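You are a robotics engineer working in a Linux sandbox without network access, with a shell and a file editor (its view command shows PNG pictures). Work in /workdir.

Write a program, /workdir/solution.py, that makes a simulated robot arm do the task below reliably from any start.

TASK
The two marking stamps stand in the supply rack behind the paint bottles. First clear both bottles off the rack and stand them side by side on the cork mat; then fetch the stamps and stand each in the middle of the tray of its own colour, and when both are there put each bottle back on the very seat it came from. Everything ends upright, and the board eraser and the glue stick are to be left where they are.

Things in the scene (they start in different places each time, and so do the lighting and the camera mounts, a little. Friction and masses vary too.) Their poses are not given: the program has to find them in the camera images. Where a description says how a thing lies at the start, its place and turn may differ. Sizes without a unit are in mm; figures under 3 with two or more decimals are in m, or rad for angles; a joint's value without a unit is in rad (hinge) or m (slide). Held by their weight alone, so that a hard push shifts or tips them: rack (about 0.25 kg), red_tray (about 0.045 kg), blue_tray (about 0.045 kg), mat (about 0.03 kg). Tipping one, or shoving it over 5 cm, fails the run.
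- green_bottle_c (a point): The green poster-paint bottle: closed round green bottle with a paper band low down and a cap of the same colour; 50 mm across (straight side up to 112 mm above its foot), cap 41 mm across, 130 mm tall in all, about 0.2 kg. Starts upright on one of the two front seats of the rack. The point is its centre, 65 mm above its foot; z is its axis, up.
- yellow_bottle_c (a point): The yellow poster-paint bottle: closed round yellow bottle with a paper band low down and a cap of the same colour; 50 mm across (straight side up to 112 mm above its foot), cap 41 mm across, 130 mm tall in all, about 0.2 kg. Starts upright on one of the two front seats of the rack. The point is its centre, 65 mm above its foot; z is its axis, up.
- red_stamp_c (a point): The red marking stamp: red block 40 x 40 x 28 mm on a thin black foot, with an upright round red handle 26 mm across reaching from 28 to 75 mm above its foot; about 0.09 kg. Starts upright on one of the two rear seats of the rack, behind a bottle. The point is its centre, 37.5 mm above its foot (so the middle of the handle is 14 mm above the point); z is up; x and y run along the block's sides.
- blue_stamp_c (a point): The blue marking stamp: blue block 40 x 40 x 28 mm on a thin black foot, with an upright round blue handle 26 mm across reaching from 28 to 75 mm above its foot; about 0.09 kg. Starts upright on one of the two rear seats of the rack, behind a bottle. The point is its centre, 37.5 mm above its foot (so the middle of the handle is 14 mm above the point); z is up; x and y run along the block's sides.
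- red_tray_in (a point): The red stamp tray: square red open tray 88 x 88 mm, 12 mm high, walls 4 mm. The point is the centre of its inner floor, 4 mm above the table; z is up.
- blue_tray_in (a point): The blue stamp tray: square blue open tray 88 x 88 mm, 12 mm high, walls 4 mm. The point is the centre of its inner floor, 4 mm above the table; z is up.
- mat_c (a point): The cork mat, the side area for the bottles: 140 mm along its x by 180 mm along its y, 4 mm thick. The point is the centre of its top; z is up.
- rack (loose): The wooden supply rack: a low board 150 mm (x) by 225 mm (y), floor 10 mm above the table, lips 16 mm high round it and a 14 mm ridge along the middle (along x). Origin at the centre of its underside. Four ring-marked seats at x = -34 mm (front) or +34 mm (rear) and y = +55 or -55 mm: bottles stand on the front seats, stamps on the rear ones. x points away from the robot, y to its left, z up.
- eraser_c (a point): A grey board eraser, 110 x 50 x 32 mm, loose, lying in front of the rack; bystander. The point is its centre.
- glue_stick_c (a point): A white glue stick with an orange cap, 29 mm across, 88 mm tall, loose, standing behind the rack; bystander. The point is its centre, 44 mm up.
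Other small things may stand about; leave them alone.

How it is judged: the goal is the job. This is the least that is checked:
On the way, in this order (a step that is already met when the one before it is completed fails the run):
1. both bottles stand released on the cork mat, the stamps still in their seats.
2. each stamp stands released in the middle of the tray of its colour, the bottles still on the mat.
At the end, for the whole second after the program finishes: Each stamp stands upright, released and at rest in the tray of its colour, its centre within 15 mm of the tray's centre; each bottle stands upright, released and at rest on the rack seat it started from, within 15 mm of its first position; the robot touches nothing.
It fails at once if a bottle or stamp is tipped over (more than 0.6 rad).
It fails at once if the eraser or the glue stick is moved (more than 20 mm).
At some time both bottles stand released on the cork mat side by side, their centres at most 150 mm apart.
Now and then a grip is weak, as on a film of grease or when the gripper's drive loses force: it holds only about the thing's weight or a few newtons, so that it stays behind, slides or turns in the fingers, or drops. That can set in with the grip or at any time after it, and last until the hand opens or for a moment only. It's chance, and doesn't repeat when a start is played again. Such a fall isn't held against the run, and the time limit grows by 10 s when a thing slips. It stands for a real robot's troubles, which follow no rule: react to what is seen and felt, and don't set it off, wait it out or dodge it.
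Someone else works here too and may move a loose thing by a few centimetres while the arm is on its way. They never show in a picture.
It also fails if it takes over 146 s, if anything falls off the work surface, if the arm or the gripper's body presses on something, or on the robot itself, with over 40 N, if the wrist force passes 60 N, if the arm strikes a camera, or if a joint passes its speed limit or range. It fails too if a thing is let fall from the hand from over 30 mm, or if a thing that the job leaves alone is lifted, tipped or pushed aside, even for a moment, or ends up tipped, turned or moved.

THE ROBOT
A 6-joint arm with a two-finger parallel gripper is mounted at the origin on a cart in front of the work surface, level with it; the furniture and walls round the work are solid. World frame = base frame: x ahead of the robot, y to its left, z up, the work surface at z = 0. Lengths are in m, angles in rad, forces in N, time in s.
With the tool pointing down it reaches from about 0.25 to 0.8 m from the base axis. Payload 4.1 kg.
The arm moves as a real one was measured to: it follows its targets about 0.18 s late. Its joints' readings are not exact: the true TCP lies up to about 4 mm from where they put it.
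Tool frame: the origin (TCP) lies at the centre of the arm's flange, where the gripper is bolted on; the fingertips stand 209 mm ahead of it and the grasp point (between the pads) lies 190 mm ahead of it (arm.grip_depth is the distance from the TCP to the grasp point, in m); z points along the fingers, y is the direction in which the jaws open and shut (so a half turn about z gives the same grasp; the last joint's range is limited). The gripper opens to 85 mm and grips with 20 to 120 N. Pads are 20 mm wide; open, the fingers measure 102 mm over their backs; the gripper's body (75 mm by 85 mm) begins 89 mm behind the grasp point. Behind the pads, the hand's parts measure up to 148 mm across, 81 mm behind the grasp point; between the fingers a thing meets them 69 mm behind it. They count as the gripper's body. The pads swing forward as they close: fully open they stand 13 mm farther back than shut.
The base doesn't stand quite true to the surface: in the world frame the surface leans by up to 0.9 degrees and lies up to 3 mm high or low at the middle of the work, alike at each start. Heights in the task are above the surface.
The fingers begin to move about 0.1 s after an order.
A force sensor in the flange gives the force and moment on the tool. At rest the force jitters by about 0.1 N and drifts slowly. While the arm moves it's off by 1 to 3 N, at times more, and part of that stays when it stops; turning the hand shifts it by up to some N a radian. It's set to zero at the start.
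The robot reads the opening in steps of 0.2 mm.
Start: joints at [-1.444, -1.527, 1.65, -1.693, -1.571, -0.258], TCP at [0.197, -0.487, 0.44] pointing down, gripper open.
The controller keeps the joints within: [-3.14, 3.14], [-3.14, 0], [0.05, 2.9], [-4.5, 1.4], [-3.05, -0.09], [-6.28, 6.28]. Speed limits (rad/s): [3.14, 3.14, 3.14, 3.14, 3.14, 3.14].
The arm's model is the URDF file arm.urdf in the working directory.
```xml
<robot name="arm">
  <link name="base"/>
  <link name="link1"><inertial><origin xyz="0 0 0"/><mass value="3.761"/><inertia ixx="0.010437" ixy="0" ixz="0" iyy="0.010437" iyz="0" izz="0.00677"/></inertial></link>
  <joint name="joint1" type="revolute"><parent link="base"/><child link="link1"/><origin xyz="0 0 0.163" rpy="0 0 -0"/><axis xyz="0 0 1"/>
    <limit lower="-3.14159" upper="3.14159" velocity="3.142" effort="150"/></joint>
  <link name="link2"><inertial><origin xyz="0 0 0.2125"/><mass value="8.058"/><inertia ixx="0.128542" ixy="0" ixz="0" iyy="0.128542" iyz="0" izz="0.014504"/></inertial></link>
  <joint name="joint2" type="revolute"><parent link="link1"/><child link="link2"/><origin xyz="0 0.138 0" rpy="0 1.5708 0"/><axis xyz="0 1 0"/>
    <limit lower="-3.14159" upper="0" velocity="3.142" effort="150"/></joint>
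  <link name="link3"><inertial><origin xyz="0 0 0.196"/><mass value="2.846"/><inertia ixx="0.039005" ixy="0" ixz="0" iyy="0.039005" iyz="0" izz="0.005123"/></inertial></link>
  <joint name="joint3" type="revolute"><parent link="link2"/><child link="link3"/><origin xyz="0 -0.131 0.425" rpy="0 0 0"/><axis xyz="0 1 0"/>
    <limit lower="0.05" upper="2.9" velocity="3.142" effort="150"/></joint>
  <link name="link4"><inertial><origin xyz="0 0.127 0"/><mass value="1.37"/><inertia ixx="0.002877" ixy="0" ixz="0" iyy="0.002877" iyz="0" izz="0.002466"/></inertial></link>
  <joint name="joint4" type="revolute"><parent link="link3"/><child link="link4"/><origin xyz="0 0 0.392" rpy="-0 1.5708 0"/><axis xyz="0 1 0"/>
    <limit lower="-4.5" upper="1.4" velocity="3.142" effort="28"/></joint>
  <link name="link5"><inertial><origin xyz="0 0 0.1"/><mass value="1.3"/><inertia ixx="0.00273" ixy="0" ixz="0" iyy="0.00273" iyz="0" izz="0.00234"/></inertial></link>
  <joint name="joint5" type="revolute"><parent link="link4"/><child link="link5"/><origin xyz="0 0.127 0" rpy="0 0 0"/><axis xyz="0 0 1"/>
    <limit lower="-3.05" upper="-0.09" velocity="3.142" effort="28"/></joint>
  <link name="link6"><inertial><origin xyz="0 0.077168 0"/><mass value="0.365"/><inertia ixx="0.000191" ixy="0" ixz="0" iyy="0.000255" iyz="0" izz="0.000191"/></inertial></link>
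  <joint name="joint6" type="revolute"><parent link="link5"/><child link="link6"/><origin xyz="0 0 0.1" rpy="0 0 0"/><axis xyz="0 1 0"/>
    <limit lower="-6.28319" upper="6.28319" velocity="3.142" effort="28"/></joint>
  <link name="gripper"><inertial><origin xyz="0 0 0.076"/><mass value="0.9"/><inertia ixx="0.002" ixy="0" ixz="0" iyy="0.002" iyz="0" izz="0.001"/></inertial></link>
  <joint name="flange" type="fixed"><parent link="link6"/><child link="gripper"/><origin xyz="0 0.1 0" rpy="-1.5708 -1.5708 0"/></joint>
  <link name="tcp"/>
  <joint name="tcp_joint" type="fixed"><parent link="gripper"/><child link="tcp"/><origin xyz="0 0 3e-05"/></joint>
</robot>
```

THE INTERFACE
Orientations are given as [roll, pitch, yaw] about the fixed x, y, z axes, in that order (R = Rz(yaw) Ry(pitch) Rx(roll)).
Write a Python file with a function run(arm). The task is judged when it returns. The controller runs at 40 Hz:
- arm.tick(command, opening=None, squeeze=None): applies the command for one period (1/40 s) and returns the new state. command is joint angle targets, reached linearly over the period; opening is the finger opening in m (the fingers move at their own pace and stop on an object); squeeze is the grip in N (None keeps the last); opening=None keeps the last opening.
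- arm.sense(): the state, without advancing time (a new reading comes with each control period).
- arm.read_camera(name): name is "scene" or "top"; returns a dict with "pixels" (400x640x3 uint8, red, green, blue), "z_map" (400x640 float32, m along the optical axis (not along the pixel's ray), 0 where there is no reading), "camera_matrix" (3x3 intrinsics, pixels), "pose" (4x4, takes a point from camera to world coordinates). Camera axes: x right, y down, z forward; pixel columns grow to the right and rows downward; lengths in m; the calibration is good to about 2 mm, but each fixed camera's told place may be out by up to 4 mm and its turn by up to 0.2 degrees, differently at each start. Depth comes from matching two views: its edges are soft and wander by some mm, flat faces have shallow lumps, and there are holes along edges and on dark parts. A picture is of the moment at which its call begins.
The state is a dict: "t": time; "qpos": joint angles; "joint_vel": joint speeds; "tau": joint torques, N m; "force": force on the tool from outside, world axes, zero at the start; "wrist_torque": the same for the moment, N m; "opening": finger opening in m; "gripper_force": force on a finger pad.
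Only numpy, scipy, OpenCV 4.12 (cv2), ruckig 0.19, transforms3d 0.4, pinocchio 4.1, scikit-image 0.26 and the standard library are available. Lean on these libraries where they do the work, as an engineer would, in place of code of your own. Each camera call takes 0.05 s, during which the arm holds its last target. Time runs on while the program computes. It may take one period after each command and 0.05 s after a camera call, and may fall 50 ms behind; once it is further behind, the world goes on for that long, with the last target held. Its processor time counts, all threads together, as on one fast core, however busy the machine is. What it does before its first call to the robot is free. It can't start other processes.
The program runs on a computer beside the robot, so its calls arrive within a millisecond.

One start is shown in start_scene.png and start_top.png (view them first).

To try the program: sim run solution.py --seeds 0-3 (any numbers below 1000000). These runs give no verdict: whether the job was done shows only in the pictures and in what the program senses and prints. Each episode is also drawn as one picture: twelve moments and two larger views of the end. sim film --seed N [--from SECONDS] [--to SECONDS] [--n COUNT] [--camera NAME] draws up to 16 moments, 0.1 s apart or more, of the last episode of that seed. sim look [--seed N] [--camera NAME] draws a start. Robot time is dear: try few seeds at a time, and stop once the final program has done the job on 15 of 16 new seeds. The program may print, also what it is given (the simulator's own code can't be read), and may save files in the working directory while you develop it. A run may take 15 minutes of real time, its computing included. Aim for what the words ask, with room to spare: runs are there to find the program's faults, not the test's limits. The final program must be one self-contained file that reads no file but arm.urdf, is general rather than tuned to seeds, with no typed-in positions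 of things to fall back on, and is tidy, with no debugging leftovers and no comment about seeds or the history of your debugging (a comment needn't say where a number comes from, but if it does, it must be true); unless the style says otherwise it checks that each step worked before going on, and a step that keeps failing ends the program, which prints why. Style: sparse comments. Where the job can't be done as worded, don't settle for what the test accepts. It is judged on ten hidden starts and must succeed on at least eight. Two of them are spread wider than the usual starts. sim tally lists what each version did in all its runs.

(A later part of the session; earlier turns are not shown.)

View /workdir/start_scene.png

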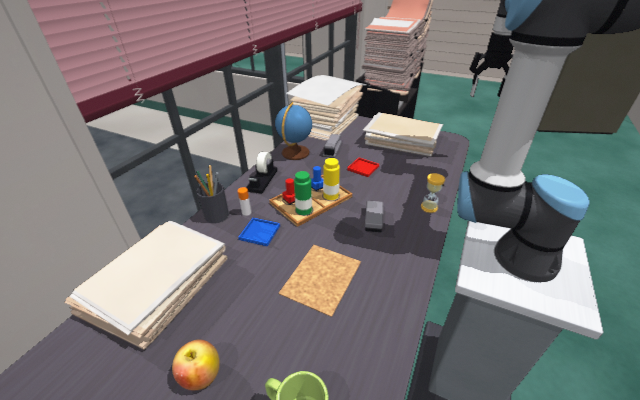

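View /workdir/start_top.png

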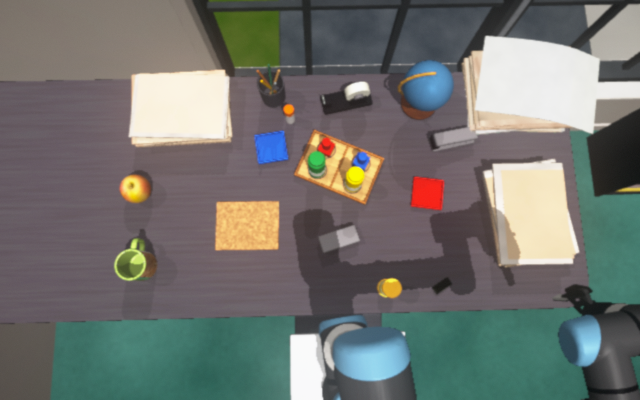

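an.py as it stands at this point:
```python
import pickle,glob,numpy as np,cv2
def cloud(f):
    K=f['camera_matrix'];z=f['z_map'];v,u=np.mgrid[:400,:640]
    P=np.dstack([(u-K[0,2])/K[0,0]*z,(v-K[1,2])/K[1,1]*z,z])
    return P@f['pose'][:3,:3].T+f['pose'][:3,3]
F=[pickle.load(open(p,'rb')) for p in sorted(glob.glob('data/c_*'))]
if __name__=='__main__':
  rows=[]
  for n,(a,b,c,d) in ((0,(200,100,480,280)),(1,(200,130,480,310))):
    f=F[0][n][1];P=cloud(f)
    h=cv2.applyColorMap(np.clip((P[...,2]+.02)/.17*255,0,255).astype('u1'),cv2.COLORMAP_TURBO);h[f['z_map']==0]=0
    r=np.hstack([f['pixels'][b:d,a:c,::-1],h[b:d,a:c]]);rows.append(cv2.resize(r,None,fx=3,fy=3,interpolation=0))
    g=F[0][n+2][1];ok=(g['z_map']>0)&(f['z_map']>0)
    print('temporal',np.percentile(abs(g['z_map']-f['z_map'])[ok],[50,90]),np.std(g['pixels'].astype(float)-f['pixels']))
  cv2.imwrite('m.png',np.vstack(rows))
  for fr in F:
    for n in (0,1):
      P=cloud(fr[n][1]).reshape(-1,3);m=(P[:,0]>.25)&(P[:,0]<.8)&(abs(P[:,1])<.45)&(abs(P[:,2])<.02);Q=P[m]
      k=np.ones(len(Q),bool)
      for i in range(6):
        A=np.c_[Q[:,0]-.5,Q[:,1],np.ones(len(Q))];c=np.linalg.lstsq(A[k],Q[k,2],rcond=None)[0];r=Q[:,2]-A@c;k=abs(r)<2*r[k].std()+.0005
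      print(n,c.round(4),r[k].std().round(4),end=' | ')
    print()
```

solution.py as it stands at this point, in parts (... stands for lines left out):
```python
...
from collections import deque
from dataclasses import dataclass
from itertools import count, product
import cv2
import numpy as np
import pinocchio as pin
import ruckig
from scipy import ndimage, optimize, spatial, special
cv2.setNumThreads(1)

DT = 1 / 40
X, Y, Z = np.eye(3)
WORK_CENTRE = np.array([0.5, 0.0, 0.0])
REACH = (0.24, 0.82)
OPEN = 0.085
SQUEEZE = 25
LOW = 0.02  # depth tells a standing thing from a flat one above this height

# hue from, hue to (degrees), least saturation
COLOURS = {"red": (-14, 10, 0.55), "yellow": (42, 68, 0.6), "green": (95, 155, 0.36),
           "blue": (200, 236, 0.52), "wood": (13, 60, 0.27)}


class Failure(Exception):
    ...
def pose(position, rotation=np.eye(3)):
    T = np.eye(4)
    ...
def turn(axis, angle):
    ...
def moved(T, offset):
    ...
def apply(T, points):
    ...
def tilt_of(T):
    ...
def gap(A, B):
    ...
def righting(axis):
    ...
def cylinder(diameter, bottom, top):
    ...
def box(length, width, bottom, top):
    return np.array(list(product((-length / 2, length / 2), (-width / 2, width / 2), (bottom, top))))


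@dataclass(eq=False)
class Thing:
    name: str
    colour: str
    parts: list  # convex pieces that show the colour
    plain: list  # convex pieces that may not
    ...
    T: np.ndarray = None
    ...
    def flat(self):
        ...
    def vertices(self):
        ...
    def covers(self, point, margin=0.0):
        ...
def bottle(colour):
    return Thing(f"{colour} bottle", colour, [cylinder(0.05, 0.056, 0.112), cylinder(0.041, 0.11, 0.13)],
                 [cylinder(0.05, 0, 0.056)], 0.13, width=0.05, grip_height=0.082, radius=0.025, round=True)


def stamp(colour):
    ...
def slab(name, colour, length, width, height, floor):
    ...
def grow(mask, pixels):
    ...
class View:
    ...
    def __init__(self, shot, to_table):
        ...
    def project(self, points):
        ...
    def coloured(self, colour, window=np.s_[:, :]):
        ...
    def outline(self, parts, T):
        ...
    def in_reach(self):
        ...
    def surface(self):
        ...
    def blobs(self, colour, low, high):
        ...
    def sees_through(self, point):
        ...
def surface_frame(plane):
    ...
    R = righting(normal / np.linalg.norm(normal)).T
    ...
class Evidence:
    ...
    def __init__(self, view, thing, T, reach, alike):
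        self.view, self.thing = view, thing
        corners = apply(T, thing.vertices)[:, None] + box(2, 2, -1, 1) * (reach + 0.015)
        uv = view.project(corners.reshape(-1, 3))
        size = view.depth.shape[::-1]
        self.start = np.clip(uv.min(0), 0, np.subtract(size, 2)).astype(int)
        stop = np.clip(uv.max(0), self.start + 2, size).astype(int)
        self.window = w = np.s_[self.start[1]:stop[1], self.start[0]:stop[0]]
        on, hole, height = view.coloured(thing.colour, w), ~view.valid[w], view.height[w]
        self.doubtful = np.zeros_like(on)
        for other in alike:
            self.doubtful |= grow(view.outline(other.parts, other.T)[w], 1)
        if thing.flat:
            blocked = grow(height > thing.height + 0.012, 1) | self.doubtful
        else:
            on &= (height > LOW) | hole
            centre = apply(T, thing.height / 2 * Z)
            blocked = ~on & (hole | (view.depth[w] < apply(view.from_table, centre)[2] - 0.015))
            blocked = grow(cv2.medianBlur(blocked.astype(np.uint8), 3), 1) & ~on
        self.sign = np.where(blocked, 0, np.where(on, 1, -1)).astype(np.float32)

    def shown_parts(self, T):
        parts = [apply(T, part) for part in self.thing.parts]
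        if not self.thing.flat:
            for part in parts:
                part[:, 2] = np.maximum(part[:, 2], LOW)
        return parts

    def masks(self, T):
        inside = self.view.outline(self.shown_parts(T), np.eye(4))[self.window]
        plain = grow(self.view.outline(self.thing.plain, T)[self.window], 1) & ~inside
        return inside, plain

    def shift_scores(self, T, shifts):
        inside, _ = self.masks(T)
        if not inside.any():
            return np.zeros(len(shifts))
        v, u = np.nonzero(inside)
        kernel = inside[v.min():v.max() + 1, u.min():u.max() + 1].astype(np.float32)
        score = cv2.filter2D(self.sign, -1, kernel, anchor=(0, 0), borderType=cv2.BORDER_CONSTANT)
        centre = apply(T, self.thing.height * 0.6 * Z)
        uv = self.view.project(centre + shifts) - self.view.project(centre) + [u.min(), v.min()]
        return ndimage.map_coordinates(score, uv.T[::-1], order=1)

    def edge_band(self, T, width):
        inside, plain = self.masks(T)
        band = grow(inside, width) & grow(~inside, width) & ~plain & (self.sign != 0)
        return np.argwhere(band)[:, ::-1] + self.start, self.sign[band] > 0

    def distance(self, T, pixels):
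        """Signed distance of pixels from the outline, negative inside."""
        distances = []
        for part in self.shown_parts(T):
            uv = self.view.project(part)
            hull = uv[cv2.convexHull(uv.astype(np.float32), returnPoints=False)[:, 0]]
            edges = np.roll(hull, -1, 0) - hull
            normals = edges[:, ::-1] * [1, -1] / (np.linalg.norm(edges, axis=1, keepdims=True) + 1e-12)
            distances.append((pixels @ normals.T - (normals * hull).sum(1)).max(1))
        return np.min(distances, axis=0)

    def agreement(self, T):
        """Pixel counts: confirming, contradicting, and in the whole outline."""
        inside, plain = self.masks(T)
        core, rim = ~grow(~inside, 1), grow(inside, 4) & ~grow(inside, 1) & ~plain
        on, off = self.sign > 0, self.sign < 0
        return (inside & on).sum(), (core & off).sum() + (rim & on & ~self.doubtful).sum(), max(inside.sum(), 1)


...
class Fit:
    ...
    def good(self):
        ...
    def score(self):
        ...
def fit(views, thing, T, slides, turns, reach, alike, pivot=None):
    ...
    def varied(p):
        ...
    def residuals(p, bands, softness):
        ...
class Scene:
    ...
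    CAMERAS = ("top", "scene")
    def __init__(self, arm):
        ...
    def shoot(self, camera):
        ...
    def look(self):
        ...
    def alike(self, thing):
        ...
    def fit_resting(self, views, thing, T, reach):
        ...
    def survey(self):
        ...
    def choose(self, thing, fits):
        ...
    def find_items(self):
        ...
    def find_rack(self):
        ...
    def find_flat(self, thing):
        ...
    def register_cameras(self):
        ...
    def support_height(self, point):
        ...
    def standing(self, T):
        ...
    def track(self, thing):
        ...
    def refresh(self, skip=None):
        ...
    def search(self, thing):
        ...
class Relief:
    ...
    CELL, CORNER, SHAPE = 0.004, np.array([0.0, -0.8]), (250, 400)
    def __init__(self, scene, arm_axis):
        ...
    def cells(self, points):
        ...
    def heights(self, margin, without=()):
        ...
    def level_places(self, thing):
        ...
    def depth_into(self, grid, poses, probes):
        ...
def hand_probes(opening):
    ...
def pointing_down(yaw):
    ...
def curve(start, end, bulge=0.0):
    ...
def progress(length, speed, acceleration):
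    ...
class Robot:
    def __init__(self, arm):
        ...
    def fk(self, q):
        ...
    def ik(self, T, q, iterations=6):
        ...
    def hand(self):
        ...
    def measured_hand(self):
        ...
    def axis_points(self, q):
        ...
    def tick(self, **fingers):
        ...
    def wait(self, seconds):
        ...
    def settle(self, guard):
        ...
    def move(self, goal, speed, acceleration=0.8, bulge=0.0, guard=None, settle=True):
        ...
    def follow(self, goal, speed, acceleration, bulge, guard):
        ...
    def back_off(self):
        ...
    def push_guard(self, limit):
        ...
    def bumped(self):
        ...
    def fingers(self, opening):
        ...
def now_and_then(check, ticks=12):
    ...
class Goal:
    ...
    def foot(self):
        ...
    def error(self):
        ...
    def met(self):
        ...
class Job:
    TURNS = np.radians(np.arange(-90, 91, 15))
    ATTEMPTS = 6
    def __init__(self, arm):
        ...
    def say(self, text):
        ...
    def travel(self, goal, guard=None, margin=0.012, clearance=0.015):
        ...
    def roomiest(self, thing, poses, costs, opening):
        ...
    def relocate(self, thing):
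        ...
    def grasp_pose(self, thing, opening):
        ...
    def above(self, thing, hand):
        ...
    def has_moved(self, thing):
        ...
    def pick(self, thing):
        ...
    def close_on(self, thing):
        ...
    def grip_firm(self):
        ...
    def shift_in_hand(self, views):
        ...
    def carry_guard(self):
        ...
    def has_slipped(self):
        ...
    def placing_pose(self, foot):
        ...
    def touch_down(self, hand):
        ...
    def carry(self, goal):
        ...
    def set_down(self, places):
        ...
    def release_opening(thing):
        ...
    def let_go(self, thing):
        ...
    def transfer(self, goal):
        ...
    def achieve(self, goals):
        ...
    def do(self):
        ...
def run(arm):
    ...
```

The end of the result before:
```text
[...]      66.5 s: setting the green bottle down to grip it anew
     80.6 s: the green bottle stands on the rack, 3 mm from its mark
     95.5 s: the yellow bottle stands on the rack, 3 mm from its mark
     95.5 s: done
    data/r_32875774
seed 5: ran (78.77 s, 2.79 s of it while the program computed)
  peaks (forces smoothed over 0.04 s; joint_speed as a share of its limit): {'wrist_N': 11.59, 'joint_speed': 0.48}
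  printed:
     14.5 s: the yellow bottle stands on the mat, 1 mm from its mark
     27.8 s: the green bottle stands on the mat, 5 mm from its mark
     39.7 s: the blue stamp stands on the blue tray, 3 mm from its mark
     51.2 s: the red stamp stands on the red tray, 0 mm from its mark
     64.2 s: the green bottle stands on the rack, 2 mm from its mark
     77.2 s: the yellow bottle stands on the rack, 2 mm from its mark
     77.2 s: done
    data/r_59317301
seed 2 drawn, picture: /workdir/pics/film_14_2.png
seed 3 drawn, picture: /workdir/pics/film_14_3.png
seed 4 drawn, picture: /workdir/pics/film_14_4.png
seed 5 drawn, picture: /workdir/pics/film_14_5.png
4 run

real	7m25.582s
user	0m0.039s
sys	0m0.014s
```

```bash
cd /workdir; awk '$1>55 && $1<82' data/r_32875774.log | grep "green bottle"; echo; cat data/r_*.log | grep shift_in | awk '{print}' | python -c "
import sys,re,numpy as np
R=[]
for l in sys.stdin:
    m=re.search(r'(bottle|stamp).*seen (\S+) mis (\S+) d \[(.*?)\] tilt (\S+)',l);R.append((m[1]=='stamp',float(m[2]),float(m[3]),float(m[4].split()[2]),float(m[5])))
R=np.array(R)
for k in (0,1): print(np.percentile(R[R[:,0]==k,1:],[0,1,10,50,90,99,100],axis=0).round(2))
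"; cat data/r_*.log | grep fit_resting | awk '$1>1 && $9>0.12' | head -50
```

View /workdir/pics/film_14_4.png

```text
 55.42 fit_resting    green bottle   v2 seen 0.87 mis 0.02 d [ 0.1 -0.1  0. ] tilt 0.00 at [0.436 0.335 0.004]
 57.88 fit_resting    green bottle   v2 seen 0.85 mis 0.00 d [ 0. -1.  0.] tilt 0.00 at [0.436 0.334 0.004]
 58.33 fit_resting    green bottle   v1 seen 0.86 mis 0.01 d [-0.5  0.4  0. ] tilt 0.00 at [0.436 0.334 0.004]
 58.67 fit_resting    green bottle   v1 seen 0.86 mis 0.01 d [-0.3 -0.1  0. ] tilt 0.00 at [0.436 0.334 0.004]
 59.02 fit_resting    green bottle   v1 seen 0.85 mis 0.00 d [0. 0. 0.] tilt 0.00 at [0.436 0.334 0.004]
 59.38 fit_resting    green bottle   v1 seen 0.86 mis 0.00 d [-0.7  0.2  0. ] tilt 0.00 at [0.435 0.334 0.004]
 59.73 fit_resting    green bottle   v1 seen 0.86 mis 0.01 d [-0.2 -0.2  0. ] tilt 0.00 at [0.436 0.334 0.004]
 59.85 fit_resting    green bottle   v1 seen 0.86 mis 0.01 d [-0.7  0.3  0. ] tilt 0.00 at [0.436 0.334 0.004]
 60.33 close_on       green bottle   v2 seen 0.85 mis 0.01 d [-0.7 -0.7  0. ] tilt 0.00 at [0.435 0.333 0.004]
 61.27 shift_in_hand  green bottle   v2 seen 0.82 mis 0.01 d [0.  0.  0.3] tilt 0.07 at [0.431 0.337 0.024]
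 61.79 shift_in_hand  green bottle   v1 seen 0.87 mis 0.00 d [-0.  -0.  -0.5] tilt 0.05 at [0.438 0.33  0.025]
 62.14 shift_in_hand  green bottle   v1 seen 0.88 mis 0.00 d [-0.  -0.  -1.3] tilt 0.05 at [0.438 0.33  0.029]
 62.49 shift_in_hand  green bottle   v1 seen 0.87 mis 0.00 d [-0.  -0.  -1.1] tilt 0.04 at [0.443 0.318 0.03 ]
 62.84 shift_in_hand  green bottle   v1 seen 0.86 mis 0.00 d [-0.  -0.  -0.7] tilt 0.06 at [0.46  0.279 0.03 ]
 63.19 shift_in_hand  green bottle   v1 seen 0.84 mis 0.00 d [-0.  -0.  -0.3] tilt 0.05 at [0.477 0.235 0.031]
 63.54 shift_in_hand  green bottle   v1 seen 0.83 mis 0.00 d [-0.  -0.  -0.3] tilt 0.07 at [0.497 0.189 0.031]
 63.89 shift_in_hand  green bottle   v1 seen 0.84 mis 0.00 d [-0.   0.  -0.2] tilt 0.14 at [0.518 0.141 0.031]
 64.24 shift_in_hand  green bottle   v1 seen 0.82 mis 0.00 d [-0.   0.  -0.1] tilt 0.09 at [0.534 0.099 0.031]
 64.59 shift_in_hand  green bottle   v1 seen 0.81 mis 0.00 d [ 0.  -0.   0.2] tilt 0.16 at [0.556 0.051 0.032]
 64.94 shift_in_hand  green bottle   v1 seen 0.80 mis 0.00 d [ 0.  -0.   1.6] tilt 0.12 at [0.571 0.009 0.033]
 65.29 shift_in_hand  green bottle   v1 seen 0.81 mis 0.01 d [ 0.  -0.   1.1] tilt 0.11 at [ 0.589 -0.035  0.032]
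 65.64 shift_in_hand  green bottle   v1 seen 0.78 mis 0.00 d [ 0.  -0.   1.8] tilt 0.16 at [ 0.61  -0.083  0.034]
 65.99 shift_in_hand  green bottle   v1 seen 0.77 mis 0.00 d [ 0.  -0.   0.7] tilt 0.08 at [ 0.622 -0.12   0.032]
 66.34 shift_in_hand  green bottle   v1 seen 0.75 mis 0.00 d [ 0.  -0.   2.1] tilt 0.18 at [ 0.635 -0.144  0.034]
 66.49 shift_in_hand  green bottle   v2 seen 0.76 mis 0.00 d [ 0.  -0.   1.3] tilt 0.22 at [ 0.638 -0.148  0.034]
 70.72 fit_resting    green bottle   v2 seen 0.85 mis 0.02 d [ 2.1 13.6  0. ] tilt 0.00 at [ 0.628 -0.122  0.01 ]
 72.62 fit_resting    green bottle   v2 seen 0.77 mis 0.01 d [ 1.1 -0.5  0. ] tilt 0.00 at [ 0.629 -0.122  0.01 ]
 73.08 fit_resting    green bottle   v1 seen 0.78 mis 0.05 d [-2.   2.2  0. ] tilt 0.00 at [ 0.627 -0.12   0.01 ]
 73.43 fit_resting    green bottle   v1 seen 0.73 mis 0.03 d [-0.8 -2.3  0. ] tilt 0.00 at [ 0.628 -0.124  0.01 ]
 73.78 fit_resting    green bottle   v1 seen 0.66 mis 0.04 d [-2.4  1.7  0. ] tilt 0.00 at [ 0.626 -0.12   0.01 ]
 74.13 fit_resting    green bottle   v1 seen 0.63 mis 0.01 d [-1.1 -1.5  0. ] tilt 0.00 at [ 0.628 -0.124  0.01 ]
 74.48 fit_resting    green bottle   v1 seen 0.58 mis 0.00 d [-1.3  1.4  0. ] tilt 0.00 at [ 0.627 -0.121  0.01 ]
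 74.61 fit_resting    green bottle   v1 seen 0.62 mis 0.00 d [-1.7  0.1  0. ] tilt 0.00 at [ 0.627 -0.122  0.01 ]
 75.08 close_on       green bottle   v2 seen 0.44 mis 0.01 d [-0. -2. -0.] tilt 0.00 at [ 0.629 -0.124  0.01 ]
 76.01 shift_in_hand  green bottle   v2 seen 0.45 mis 0.00 d [-0.   0.  -0.8] tilt 0.11 at [ 0.62  -0.124  0.029]
 76.51 shift_in_hand  green bottle   v1 seen 0.46 mis 0.00 d [-0.   0.  -1.2] tilt 0.08 at [ 0.622 -0.124  0.03 ]
 76.86 shift_in_hand  green bottle   v1 seen 0.44 mis 0.00 d [-0.   0.  -0.7] tilt 0.10 at [ 0.619 -0.129  0.03 ]
 77.18 shift_in_hand  green bottle   v2 seen 0.46 mis 0.00 d [-0.   0.  -1.2] tilt 0.05 at [ 0.621 -0.135  0.03 ]
 80.58 fit_resting    green bottle   v2 seen 0.76 mis 0.02 d [0.5 2.5 0. ] tilt 0.00 at [ 0.626 -0.133  0.01 ]

[[ 0.4   0.   -4.5   0.  ]
 [ 0.4   0.   -4.48  0.  ]
 [ 0.44  0.   -2.    0.01]
 [ 0.76  0.    0.    0.04]
 [ 0.87  0.    1.24  0.09]
 [ 0.93  0.01  1.98  0.16]
 [ 0.93  0.03  3.    0.22]]
[[ 0.38  0.   -2.2   0.  ]
 [ 0.39  0.   -1.4   0.  ]
 [ 0.47  0.01 -0.5   0.  ]
 [ 0.58  0.03  1.2   0.01]
 [ 0.64  0.09  2.3   0.03]
 [ 0.71  0.14  3.02  0.06]
 [ 0.72  0.14  3.2   0.07]]
  3.48 fit_resting    rack           v2 seen 0.44 mis 0.05 d [ 0.8 -1.9  0. ] tilt 0.00 at [0.533 0.135 0.   ]
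  3.48 fit_resting    mat            v2 seen 0.99 mis 0.00 d [0.  0.1 0. ] tilt 0.00 at [0.581 0.408 0.   ]
  6.92 fit_resting    rack           v2 seen 0.42 mis 0.06 d [ 0.7 -1.8  0. ] tilt 0.00 at [0.533 0.135 0.   ]
  6.92 fit_resting    mat            v2 seen 1.00 mis 0.00 d [-0.  -0.1  0. ] tilt 0.00 at [0.581 0.408 0.   ]
 11.12 fit_resting    rack           v2 seen 0.70 mis 0.05 d [ 0.1 -1.2  0. ] tilt 0.00 at [0.532 0.136 0.   ]
 11.12 fit_resting    mat            v2 seen 0.62 mis 0.00 d [16.9 -9.3  0. ] tilt 0.00 at [0.598 0.398 0.   ]
 12.29 fit_resting    rack           v2 seen 0.64 mis 0.05 d [ 0.3 -1.6  0. ] tilt 0.00 at [0.532 0.135 0.   ]
 12.29 fit_resting    mat            v2 seen 0.71 mis 0.00 d [-0.2  0.   0. ] tilt 0.00 at [0.598 0.398 0.   ]
 14.08 fit_resting    mat            v2 seen 0.68 mis 0.00 d [ 0.1 -0.   0. ] tilt 0.00 at [0.598 0.398 0.   ]
 15.68 fit_resting    rack           v2 seen 0.65 mis 0.05 d [ 0.3 -1.5  0. ] tilt 0.00 at [0.532 0.135 0.   ]
 15.68 fit_resting    mat            v2 seen 0.72 mis 0.00 d [-0.2 -0.   0. ] tilt 0.00 at [0.598 0.398 0.   ]
 18.12 fit_resting    rack           v2 seen 0.62 mis 0.07 d [-0.   0.5  0. ] tilt 0.00 at [0.532 0.137 0.   ]
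 18.12 fit_resting    mat            v2 seen 0.84 mis 0.00 d [ 0.1 -0.   0. ] tilt 0.00 at [0.598 0.398 0.   ]
 21.59 fit_resting    rack           v2 seen 0.65 mis 0.05 d [0.  0.1 0. ] tilt 0.00 at [0.532 0.137 0.   ]
 21.59 fit_resting    mat            v2 seen 0.84 mis 0.00 d [-0.  0.  0.] tilt 0.00 at [0.598 0.398 0.   ]
 25.78 fit_resting    rack           v2 seen 0.72 mis 0.04 d [ 0.2 -1.9  0. ] tilt 0.00 at [0.532 0.135 0.   ]
 25.78 fit_resting    mat            v2 seen 0.60 mis 0.00 d [0.1 0.1 0. ] tilt 0.00 at [0.598 0.399 0.   ]
 27.57 fit_resting    mat            v2 seen 0.58 mis 0.01 d [0. 0. 0.] tilt 0.00 at [0.598 0.399 0.   ]
 29.20 fit_resting    rack           v2 seen 0.72 mis 0.04 d [ 0.2 -1.9  0. ] tilt 0.00 at [0.532 0.135 0.   ]
 29.20 fit_resting    mat            v2 seen 0.58 mis 0.01 d [-0.1 -0.3  0. ] tilt 0.00 at [0.598 0.398 0.   ]
 31.50 fit_resting    rack           v2 seen 0.72 mis 0.06 d [ 0.3 -1.7  0. ] tilt 0.00 at [0.532 0.135 0.   ]
 31.50 fit_resting    mat            v2 seen 0.60 mis 0.01 d [0.  0.2 0. ] tilt 0.00 at [0.598 0.398 0.   ]
 34.51 fit_resting    rack           v2 seen 0.72 mis 0.03 d [ 0.5 -0.3  0. ] tilt 0.00 at [0.533 0.136 0.   ]
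 34.51 fit_resting    mat            v2 seen 0.62 mis 0.01 d [ 0. -0.  0.] tilt 0.00 at [0.598 0.398 0.   ]
 37.53 fit_resting    rack           v2 seen 0.92 mis 0.01 d [0.4 0.4 0. ] tilt 0.00 at [0.532 0.137 0.   ]
 37.53 fit_resting    mat            v2 seen 0.63 mis 0.01 d [-0.  -0.1  0. ] tilt 0.00 at [0.598 0.398 0.   ]
 40.92 fit_resting    rack           v2 seen 0.92 mis 0.01 d [0.4 0.4 0. ] tilt 0.00 at [0.532 0.137 0.   ]
 40.92 fit_resting    mat            v2 seen 0.63 mis 0.01 d [ 0. -0.  0.] tilt 0.00 at [0.598 0.398 0.   ]
 43.06 fit_resting    rack           v2 seen 0.87 mis 0.02 d [-0.1  1.4  0. ] tilt 0.00 at [0.532 0.138 0.   ]
 43.06 fit_resting    mat            v2 seen 0.62 mis 0.01 d [0. 0. 0.] tilt 0.00 at [0.598 0.398 0.   ]
 46.05 fit_resting    rack           v2 seen 0.87 mis 0.01 d [-0.2  3.1  0. ] tilt 0.00 at [0.532 0.14  0.   ]
 46.05 fit_resting    mat            v2 seen 0.63 mis 0.01 d [-0. -0.  0.] tilt 0.00 at [0.598 0.398 0.   ]
 49.56 fit_resting    rack           v2 seen 1.00 mis 0.01 d [0.1 2.1 0. ] tilt 0.00 at [0.532 0.139 0.   ]
 49.56 fit_resting    mat            v2 seen 0.63 mis 0.01 d [0. 0. 0.] tilt 0.00 at [0.598 0.398 0.   ]
 52.88 fit_resting    rack           v2 seen 1.00 mis 0.01 d [0.1 2.1 0. ] tilt 0.00 at [0.532 0.139 0.   ]
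 52.88 fit_resting    mat            v2 seen 0.62 mis 0.01 d [ 0. -0.  0.] tilt 0.00 at [0.598 0.398 0.   ]
 55.91 fit_resting    rack           v2 seen 0.94 mis 0.02 d [0.2 1.  0. ] tilt 0.00 at [0.532 0.138 0.   ]
 55.91 fit_resting    mat            v2 seen 0.58 mis 0.01 d [-0.  -0.2  0. ] tilt 0.00 at [0.598 0.398 0.   ]
 59.36 fit_resting    rack           v2 seen 0.94 mis 0.01 d [0.3 1.1 0. ] tilt 0.00 at [0.532 0.138 0.   ]
 59.36 fit_resting    mat            v2 seen 0.60 mis 0.00 d [0.  0.3 0. ] tilt 0.00 at [0.598 0.398 0.   ]
 63.08 fit_resting    rack           v2 seen 0.87 mis 0.01 d [-0.   2.9  0. ] tilt 0.00 at [0.532 0.14  0.   ]
 63.08 fit_resting    mat            v2 seen 0.83 mis 0.00 d [-0. -0.  0.] tilt 0.00 at [0.598 0.398 0.   ]
 64.80 fit_resting    rack           v2 seen 0.85 mis 0.02 d [0.1 2.8 0. ] tilt 0.00 at [0.532 0.14  0.   ]
 66.42 fit_resting    rack           v2 seen 0.85 mis 0.02 d [-0.1  3.2  0. ] tilt 0.00 at [0.532 0.14  0.   ]
 66.42 fit_resting    mat            v2 seen 0.83 mis 0.00 d [-0. -0.  0.] tilt 0.00 at [0.598 0.398 0.   ]
 68.64 fit_resting    rack           v2 seen 0.84 mis 0.02 d [0.3 1.2 0. ] tilt 0.00 at [0.532 0.138 0.   ]
 68.64 fit_resting    mat            v2 seen 0.72 mis 0.00 d [-0.1  0.1  0. ] tilt 0.00 at [0.598 0.398 0.   ]
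 72.08 fit_resting    rack           v2 seen 0.84 mis 0.02 d [0.3 1.2 0. ] tilt 0.00 at [0.532 0.138 0.   ]
 72.08 fit_resting    mat            v2 seen 0.73 mis 0.00 d [ 0.1 -0.   0. ] tilt 0.00 at [0.598 0.398 0.   ]
 75.71 fit_resting    rack           v2 seen 0.58 mis 0.02 d [0.8 0.7 0. ] tilt 0.00 at [0.533 0.137 0.   ]
```

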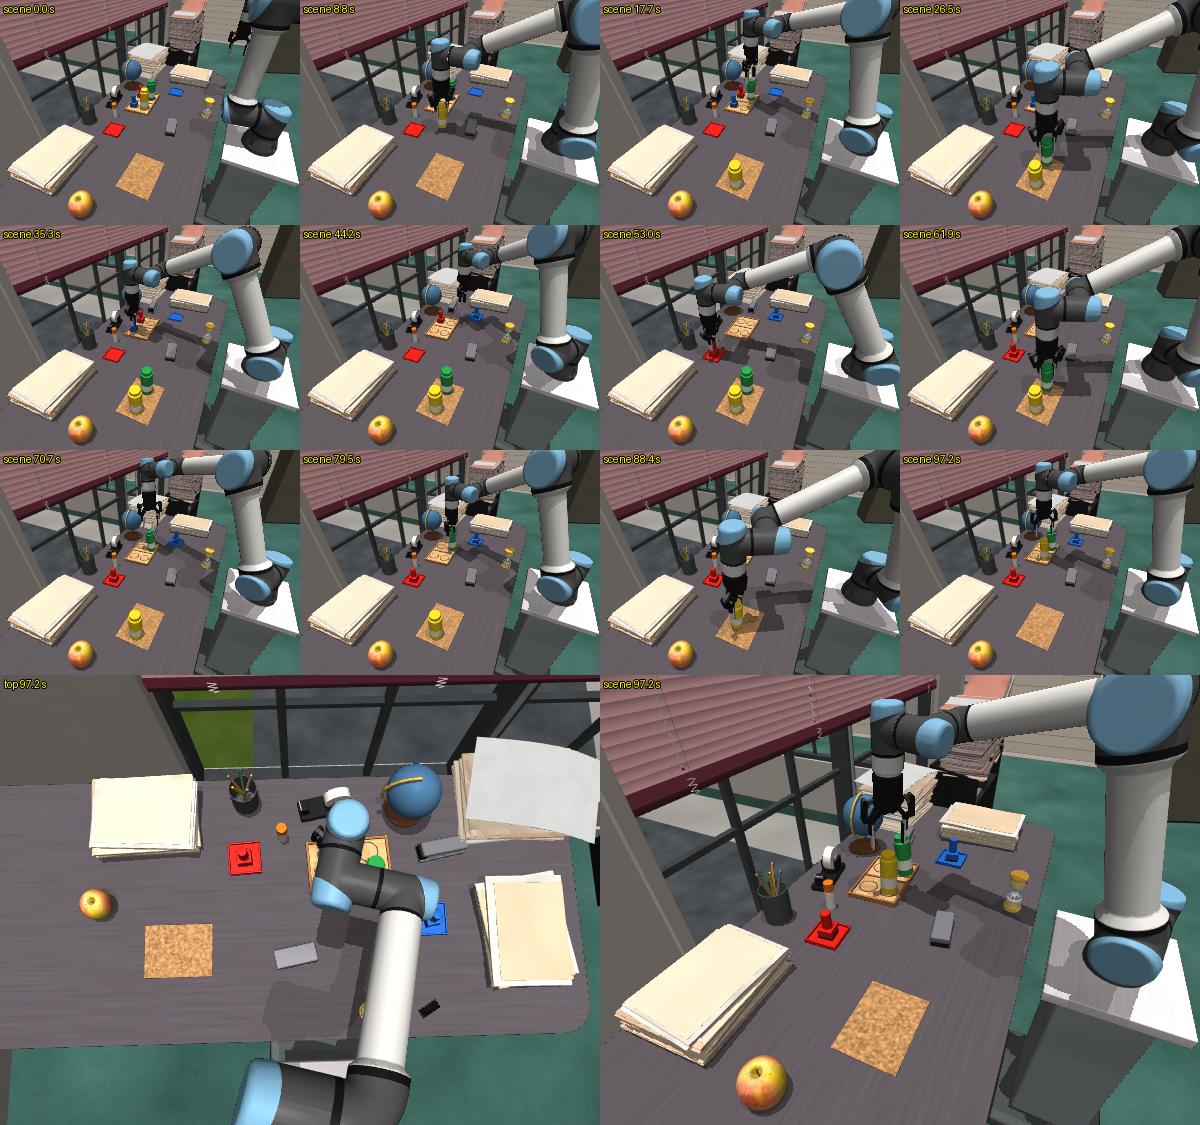

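```bash
cd /workdir; python - <<'E'
s=open('solution.py').read()
def rep(a,b,n=1):
    global s
    assert s.count(a)==n,(s.count(a),a); s=s.replace(a,b)
rep("plain: list  # convex pieces that may not","plain: list  # convex pieces that do not")
rep('''    return Thing(f"{colour} bottle", colour, [cylinder(0.05, 0.056, 0.112), cylinder(0.041, 0.11, 0.13)],
                 [cylinder(0.05, 0, 0.056)], 0.13,''','''    parts = [cylinder(0.05, BAND[1], 0.112), cylinder(0.041, 0.112, 0.13), cylinder(0.05, 0, BAND[0])]
    return Thing(f"{colour} bottle", colour, parts, [cylinder(0.05, *BAND)], 0.13,
                ''')
rep("SQUEEZE = 25\n","SQUEEZE = 25\nBAND = (0.016, 0.053)  # heights of a bottle's paper band\n")
rep('''            on &= (height > LOW) | hole
''','''            if alike:
                on &= (height > LOW) | hole
''')
rep("        self.view, self.thing = view, thing\n","        self.view, self.thing = view, thing\n        self.cut = LOW if alike and not thing.flat else -np.inf\n")
rep('''            if alike:
                on &= (height > LOW) | hole
''','''            on &= (height > self.cut) | hole
''')
a=s.index("    def shown_parts"); b=s.index("    def shift_scores")
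s=s[:a]+'''    def pieces(self, T):
        """Image outlines of the thing's pieces from far to near, each with whether it shows the colour."""
        pieces = []
        for k, part in enumerate(self.thing.parts + self.thing.plain):
            points = apply(T, part)
            along = (T[:3, 3] - self.view.T[:3, 3]) @ T[:3, 2] * part[:, 2].mean()
            points[:, 2] = np.maximum(points[:, 2], self.cut)
            uv = self.view.project(points) - self.start
            hull = uv[cv2.convexHull(uv.astype(np.float32), returnPoints=False)[:, 0]]
            pieces.append((along, hull, k < len(self.thing.parts)))
        return [piece[1:] for piece in sorted(pieces, key=lambda piece: -piece[0])]

    def mask(self, T):
        mask = np.zeros(self.sign.shape, np.uint8)
        for hull, coloured in self.pieces(T):
            cv2.fillConvexPoly(mask, np.rint(hull * 16).astype(np.int32), int(coloured), shift=4)
        return mask > 0

'''+s[b:]
rep("inside, _ = self.masks(T)","inside = self.mask(T)")
rep("inside, plain = self.masks(T)","inside = self.mask(T)",2)
rep(" & ~plain & (self.sign != 0)"," & (self.sign != 0)")
rep("np.argwhere(band)[:, ::-1] + self.start,","np.argwhere(band)[:, ::-1],")
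rep(" & ~grow(inside, 1) & ~plain"," & ~grow(inside, 1)")
a=s.index("        distances = []\n"); b=s.index("    def agreement")
s=s[:a]+'''        distance = np.full(len(pixels), 99.0)
        for hull, coloured in self.pieces(T):
            edges = np.diff(hull, axis=0, append=hull[:1])
            normals = edges[:, ::-1] * [1, -1] / (np.linalg.norm(edges, axis=1, keepdims=True) + 1e-12)
            to_piece = (pixels @ normals.T - (normals * hull).sum(1)).max(1)
            distance = np.minimum(distance, to_piece) if coloured else np.maximum(distance, -to_piece)
        return distance

'''+s[b:]
open('solution.py','w').write(s)
E
cat > t2.py <<'E'
from an import F
import solution as S,numpy as np
class A:
    def __init__(s,fr): s.fr=fr;s.i=0
    def read_camera(s,n):
        s.i+=1; return [f for k,f in s.fr if k==n][(s.i//2)%3]
for fr in F:
    sc=S.Scene(A(fr));sc.survey();v=sc.views[1];out=[]
    for b in sc.bottles:
        d=v.T[:3,3]-b.T[:3,3];d[2]=0;d/=np.linalg.norm(d)
        zs=np.arange(-.005,.08,.0005);uv=v.project(b.T[:3,3]+.025*d+zs[:,None]*S.Z)
        m=S.ndimage.map_coordinates(v.coloured(b.colour).astype(float),uv.T[::-1],order=1)>.5
        out.append((zs[1:][np.diff(m)]*1000).round(1).tolist())
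    print(out,[f'{f.seen:.2f}/{f.misfit:.2f}' for f in sc.fits.values()])
E
cat > rp.py <<'E'
# replay in-hand fits on recorded frames
import pickle,glob,sys,re,numpy as np,solution as S
def load(n):
    return pickle.load(open(n+'.pkl','rb'))[0],sum((pickle.load(open(p,'rb')) for p in sorted(glob.glob(n+'.s*'))),[])
class A:
    grip_depth=.1897
    def __init__(s,sh): s.sh=sh;s.i=0
    def sense(s): return dict(qpos=np.array([-1.444,-1.527,1.65,-1.693,-1.571,-.258]),force=np.zeros(3),t=0)
    def read_camera(s,n): s.i+=1; return s.sh[s.i-1][2]
if __name__=='__main__':
  for n in sys.argv[1:]:
    ticks,sh=load(n);j=S.Job(A(sh));sc=j.scene;R=[]
    for l in open(n+'.log'):
        m=re.match(r'\s*(\S+) shift_in_hand\s+(\w+) bottle\s+v1',l)
        if not m: continue
        t=float(m[1]);b=[b for b in sc.bottles if b.colour==m[2]][0]
        f=min((x for x in sh if x[1]=='scene'),key=lambda x:abs(x[0]-t));st=min(ticks,key=lambda k:abs(k[1]['t']-t))[1]
        H=j.robot.fk(st['qpos']);T=S.pose(H[:3,3]-.082*S.Z);v=[S.View(f[2],sc.to_table[1])]
        T=S.fit(v,b,T,[S.X,S.Y],[],0,[]).T
        r=S.fit(v,b,T,[S.Z],[H[:3,1]],.045,[],.082*S.Z)
        R.append((r.seen,r.misfit,1000*(S.apply(r.T,.082*S.Z)-S.apply(T,.082*S.Z))[2],S.tilt_of(r.T)))
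    print(np.percentile(R,[0,50,90,100],axis=0).round(2).T.tolist())
E
export OMP_NUM_THREADS=1; python t2.py; python rp.py data/r_32875774 data/r_1802248 data/r_18925235 data/r_59317301
```

```text
[[-2.0, 17.5, 55.5], [-1.0, 19.5, 54.5]] ['0.61/0.05', '1.00/0.00', '0.97/0.00', '0.93/0.00', '0.84/0.00', '0.80/0.00', '0.73/0.02', '0.80/0.02']
[[-0.5, 18.5, 55.0], [-1.0, 18.5, 56.0]] ['0.63/0.05', '1.00/0.00', '0.97/0.00', '0.94/0.00', '0.82/0.02', '0.90/0.00', '0.72/0.04', '0.77/0.03']
[[55.0], [2.0, 20.5, 57.0]] ['0.62/0.04', '1.00/0.00', '0.97/0.00', '0.97/0.00', '0.77/0.01', '0.84/0.01', '0.73/0.03', '0.79/0.01']
[[2.0, 18.0, 55.5], [2.5, 17.5, 54.5]] ['0.63/0.04', '0.99/0.00', '0.96/0.00', '0.94/0.00', '0.81/0.01', '0.86/0.01', '0.79/0.00', '0.72/0.01']
[[2.0, 18.5, 55.5], [-0.5, 16.0, 55.5]] ['0.59/0.03', '0.98/0.00', '0.96/0.00', '0.94/0.00', '0.78/0.01', '0.84/0.00', '0.76/0.00', '0.73/0.04']
[[-1.0, 18.5, 57.0], [-1.0, 18.5, 55.5]] ['0.59/0.03', '1.00/0.00', '0.95/0.00', '0.95/0.00', '0.84/0.00', '0.84/0.00', '0.78/0.01', '0.71/0.02']
[[59.0], [1.0, 17.0, 55.0]] ['0.64/0.03', '0.99/0.00', '0.96/0.00', '0.94/0.00', '0.78/0.01', '0.86/0.00', '0.79/0.00', '0.70/0.03']
[[-0.0, 18.5, 55.5], []] ['0.63/0.04', '1.00/0.00', '0.97/0.00', '0.95/0.00', '0.82/0.01', '0.85/0.01', '0.79/0.00', '0.76/0.03']
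[[0.47, 0.75, 0.82, 0.84], [0.0, 0.0, 0.01, 0.02], [-1.23, 0.13, 0.56, 1.27], [0.0, 0.01, 0.02, 0.13]]
[[0.45, 0.76, 0.89, 0.89], [0.0, 0.0, 0.01, 0.01], [-0.55, 0.04, 0.6, 1.14], [0.0, 0.01, 0.02, 0.03]]
[[0.45, 0.69, 0.81, 0.84], [0.0, 0.0, 0.01, 0.02], [-0.49, 0.06, 0.2, 0.31], [0.0, 0.01, 0.02, 0.03]]
[[0.43, 0.57, 0.83, 0.85], [0.0, 0.0, 0.01, 0.01], [-1.53, -0.03, 0.18, 1.16], [0.0, 0.01, 0.02, 0.04]]
```

```bash
cd /workdir; sed -i 's/BAND = (0.016, 0.053)/BAND = (0.018, 0.055)/' solution.py
cat > faultA.py <<'P'

PLAN = {1: ('hold', .13), 3: ('blip', .10), 5: ('hold', .12), 7: ('blip', .0), 9: ('hold', .0), 10: ('blip', .12)}
_carry, _tick = Job.carry, Robot.tick
F = dict(n=0, mode=None, on=None)
def carry(self, goal):
    F['n'] += 1; F['mode'] = PLAN.get(F['n']); F['start'] = self.robot.hand; F['on'] = None; F['w'] = self.grip_opening; F['t'] = self.robot.state['t']
    return _carry(self, goal)
def tick(self, **f):
    if f: F['mode'] = None
    m = F['mode']
    if m and F['on'] is None and gap(self.hand, F['start']) >= m[1] and self.state['t'] > F['t'] + .2:
        F['on'] = self.state['t']; f = dict(opening=F['w'] + .003); print('   INJECT', m, round(F['on'], 1))
    elif m and F['on'] and m[0] == 'blip' and self.state['t'] > F['on'] + .12:
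        f = dict(opening=0.)
    _tick(self, **f)
    if m and F['on'] and self.state['opening'] > F['w'] - .001:
        self.state = dict(self.state, opening=F['w'], gripper_force=26.)
Job.carry, Robot.tick = carry, tick
P
cat > faultB.py <<'P'

def lay(self, thing, heading):
    r = self.robot
    assert self.pick(thing)
    r.move(moved(r.hand, .03*Z), .1)
    P = self.relief.level_places(thing); g = self.relief.heights(.11, without=[thing]); P = P[g[self.relief.cells(P)] < .005]; P = P[P[:,2]==0]
    p = P[np.argmin(np.linalg.norm(P - [.48, .1, 0], axis=1))]
    R0 = r.hand[:3,:3]
    self.travel(pose(p + (thing.grip_height+.02)*Z, pointing_down(heading))); self.touch_down(pose(p + thing.grip_height*Z, pointing_down(heading))); self.let_go(thing)
    side = turn(Z, heading) @ Y
    g = pose(apply(thing.T, thing.grip_height*Z), turn(side, -np.pi/4) @ pointing_down(heading))
    r.move(moved(g, .08*Z), .3); r.move(g, .1); assert self.close_on(thing)
    r.move(moved(g, .06*Z), .2)
    e = pose([*g[:2,3], .05], turn(side, np.pi/4) @ pointing_down(heading))
    r.move(moved(e, .08*Z), .2); r.move(e, .1); self.touch_down(moved(e, -.025*Z)); self.say('LAID'); self.let_go(thing)
    print(thing.T.round(3))
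_transfer = Job.transfer; N = dict(n=0)
def transfer(self, goal):
    N['n'] += 1
    if N['n'] == 1: lay(self, goal.thing, .5)
    if N['n'] == 3: lay(self, goal.thing, -.9)
    _transfer(self, goal)
Job.transfer = transfer
P
cat solution.py faultA.py devtail.py > devA.py; cat solution.py faultB.py devtail.py > devB.py
sim run devA.py --seeds 6; sim run devB.py --seeds 7
```

```text
seed 6: ran (38.64 s, 3.04 s of it while the program computed)
  peaks (forces smoothed over 0.04 s; joint_speed as a share of its limit): {'wrist_N': 10.28, 'joint_speed': 0.35}
  printed:
       INJECT ('hold', 0.13) 8.0
      8.6 s: setting the green bottle down to grip it anew
     23.1 s: the green bottle stands on the mat, 1 mm from its mark
       INJECT ('blip', 0.1) 30.4
     31.1 s: the yellow bottle has dropped
     33.0 s: standing back to look for the yellow bottle
    Stopped: no room for the hand at the yellow bottle
    data/r_83080821
seed 6 drawn, picture: /workdir/pics/film_15_6.png
1 run
seed 7: ran (26.17 s, 0.7 s of it while the program computed)
  peaks (forces smoothed over 0.04 s; joint_speed as a share of its limit): {'wrist_N': 7.16, 'joint_speed': 0.67}
  printed:
     23.7 s: LAID
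    Stopped: the hand cannot follow its path
    data/r_50253289
seed 7 drawn, picture: /workdir/pics/film_16_7.png
1 run
```

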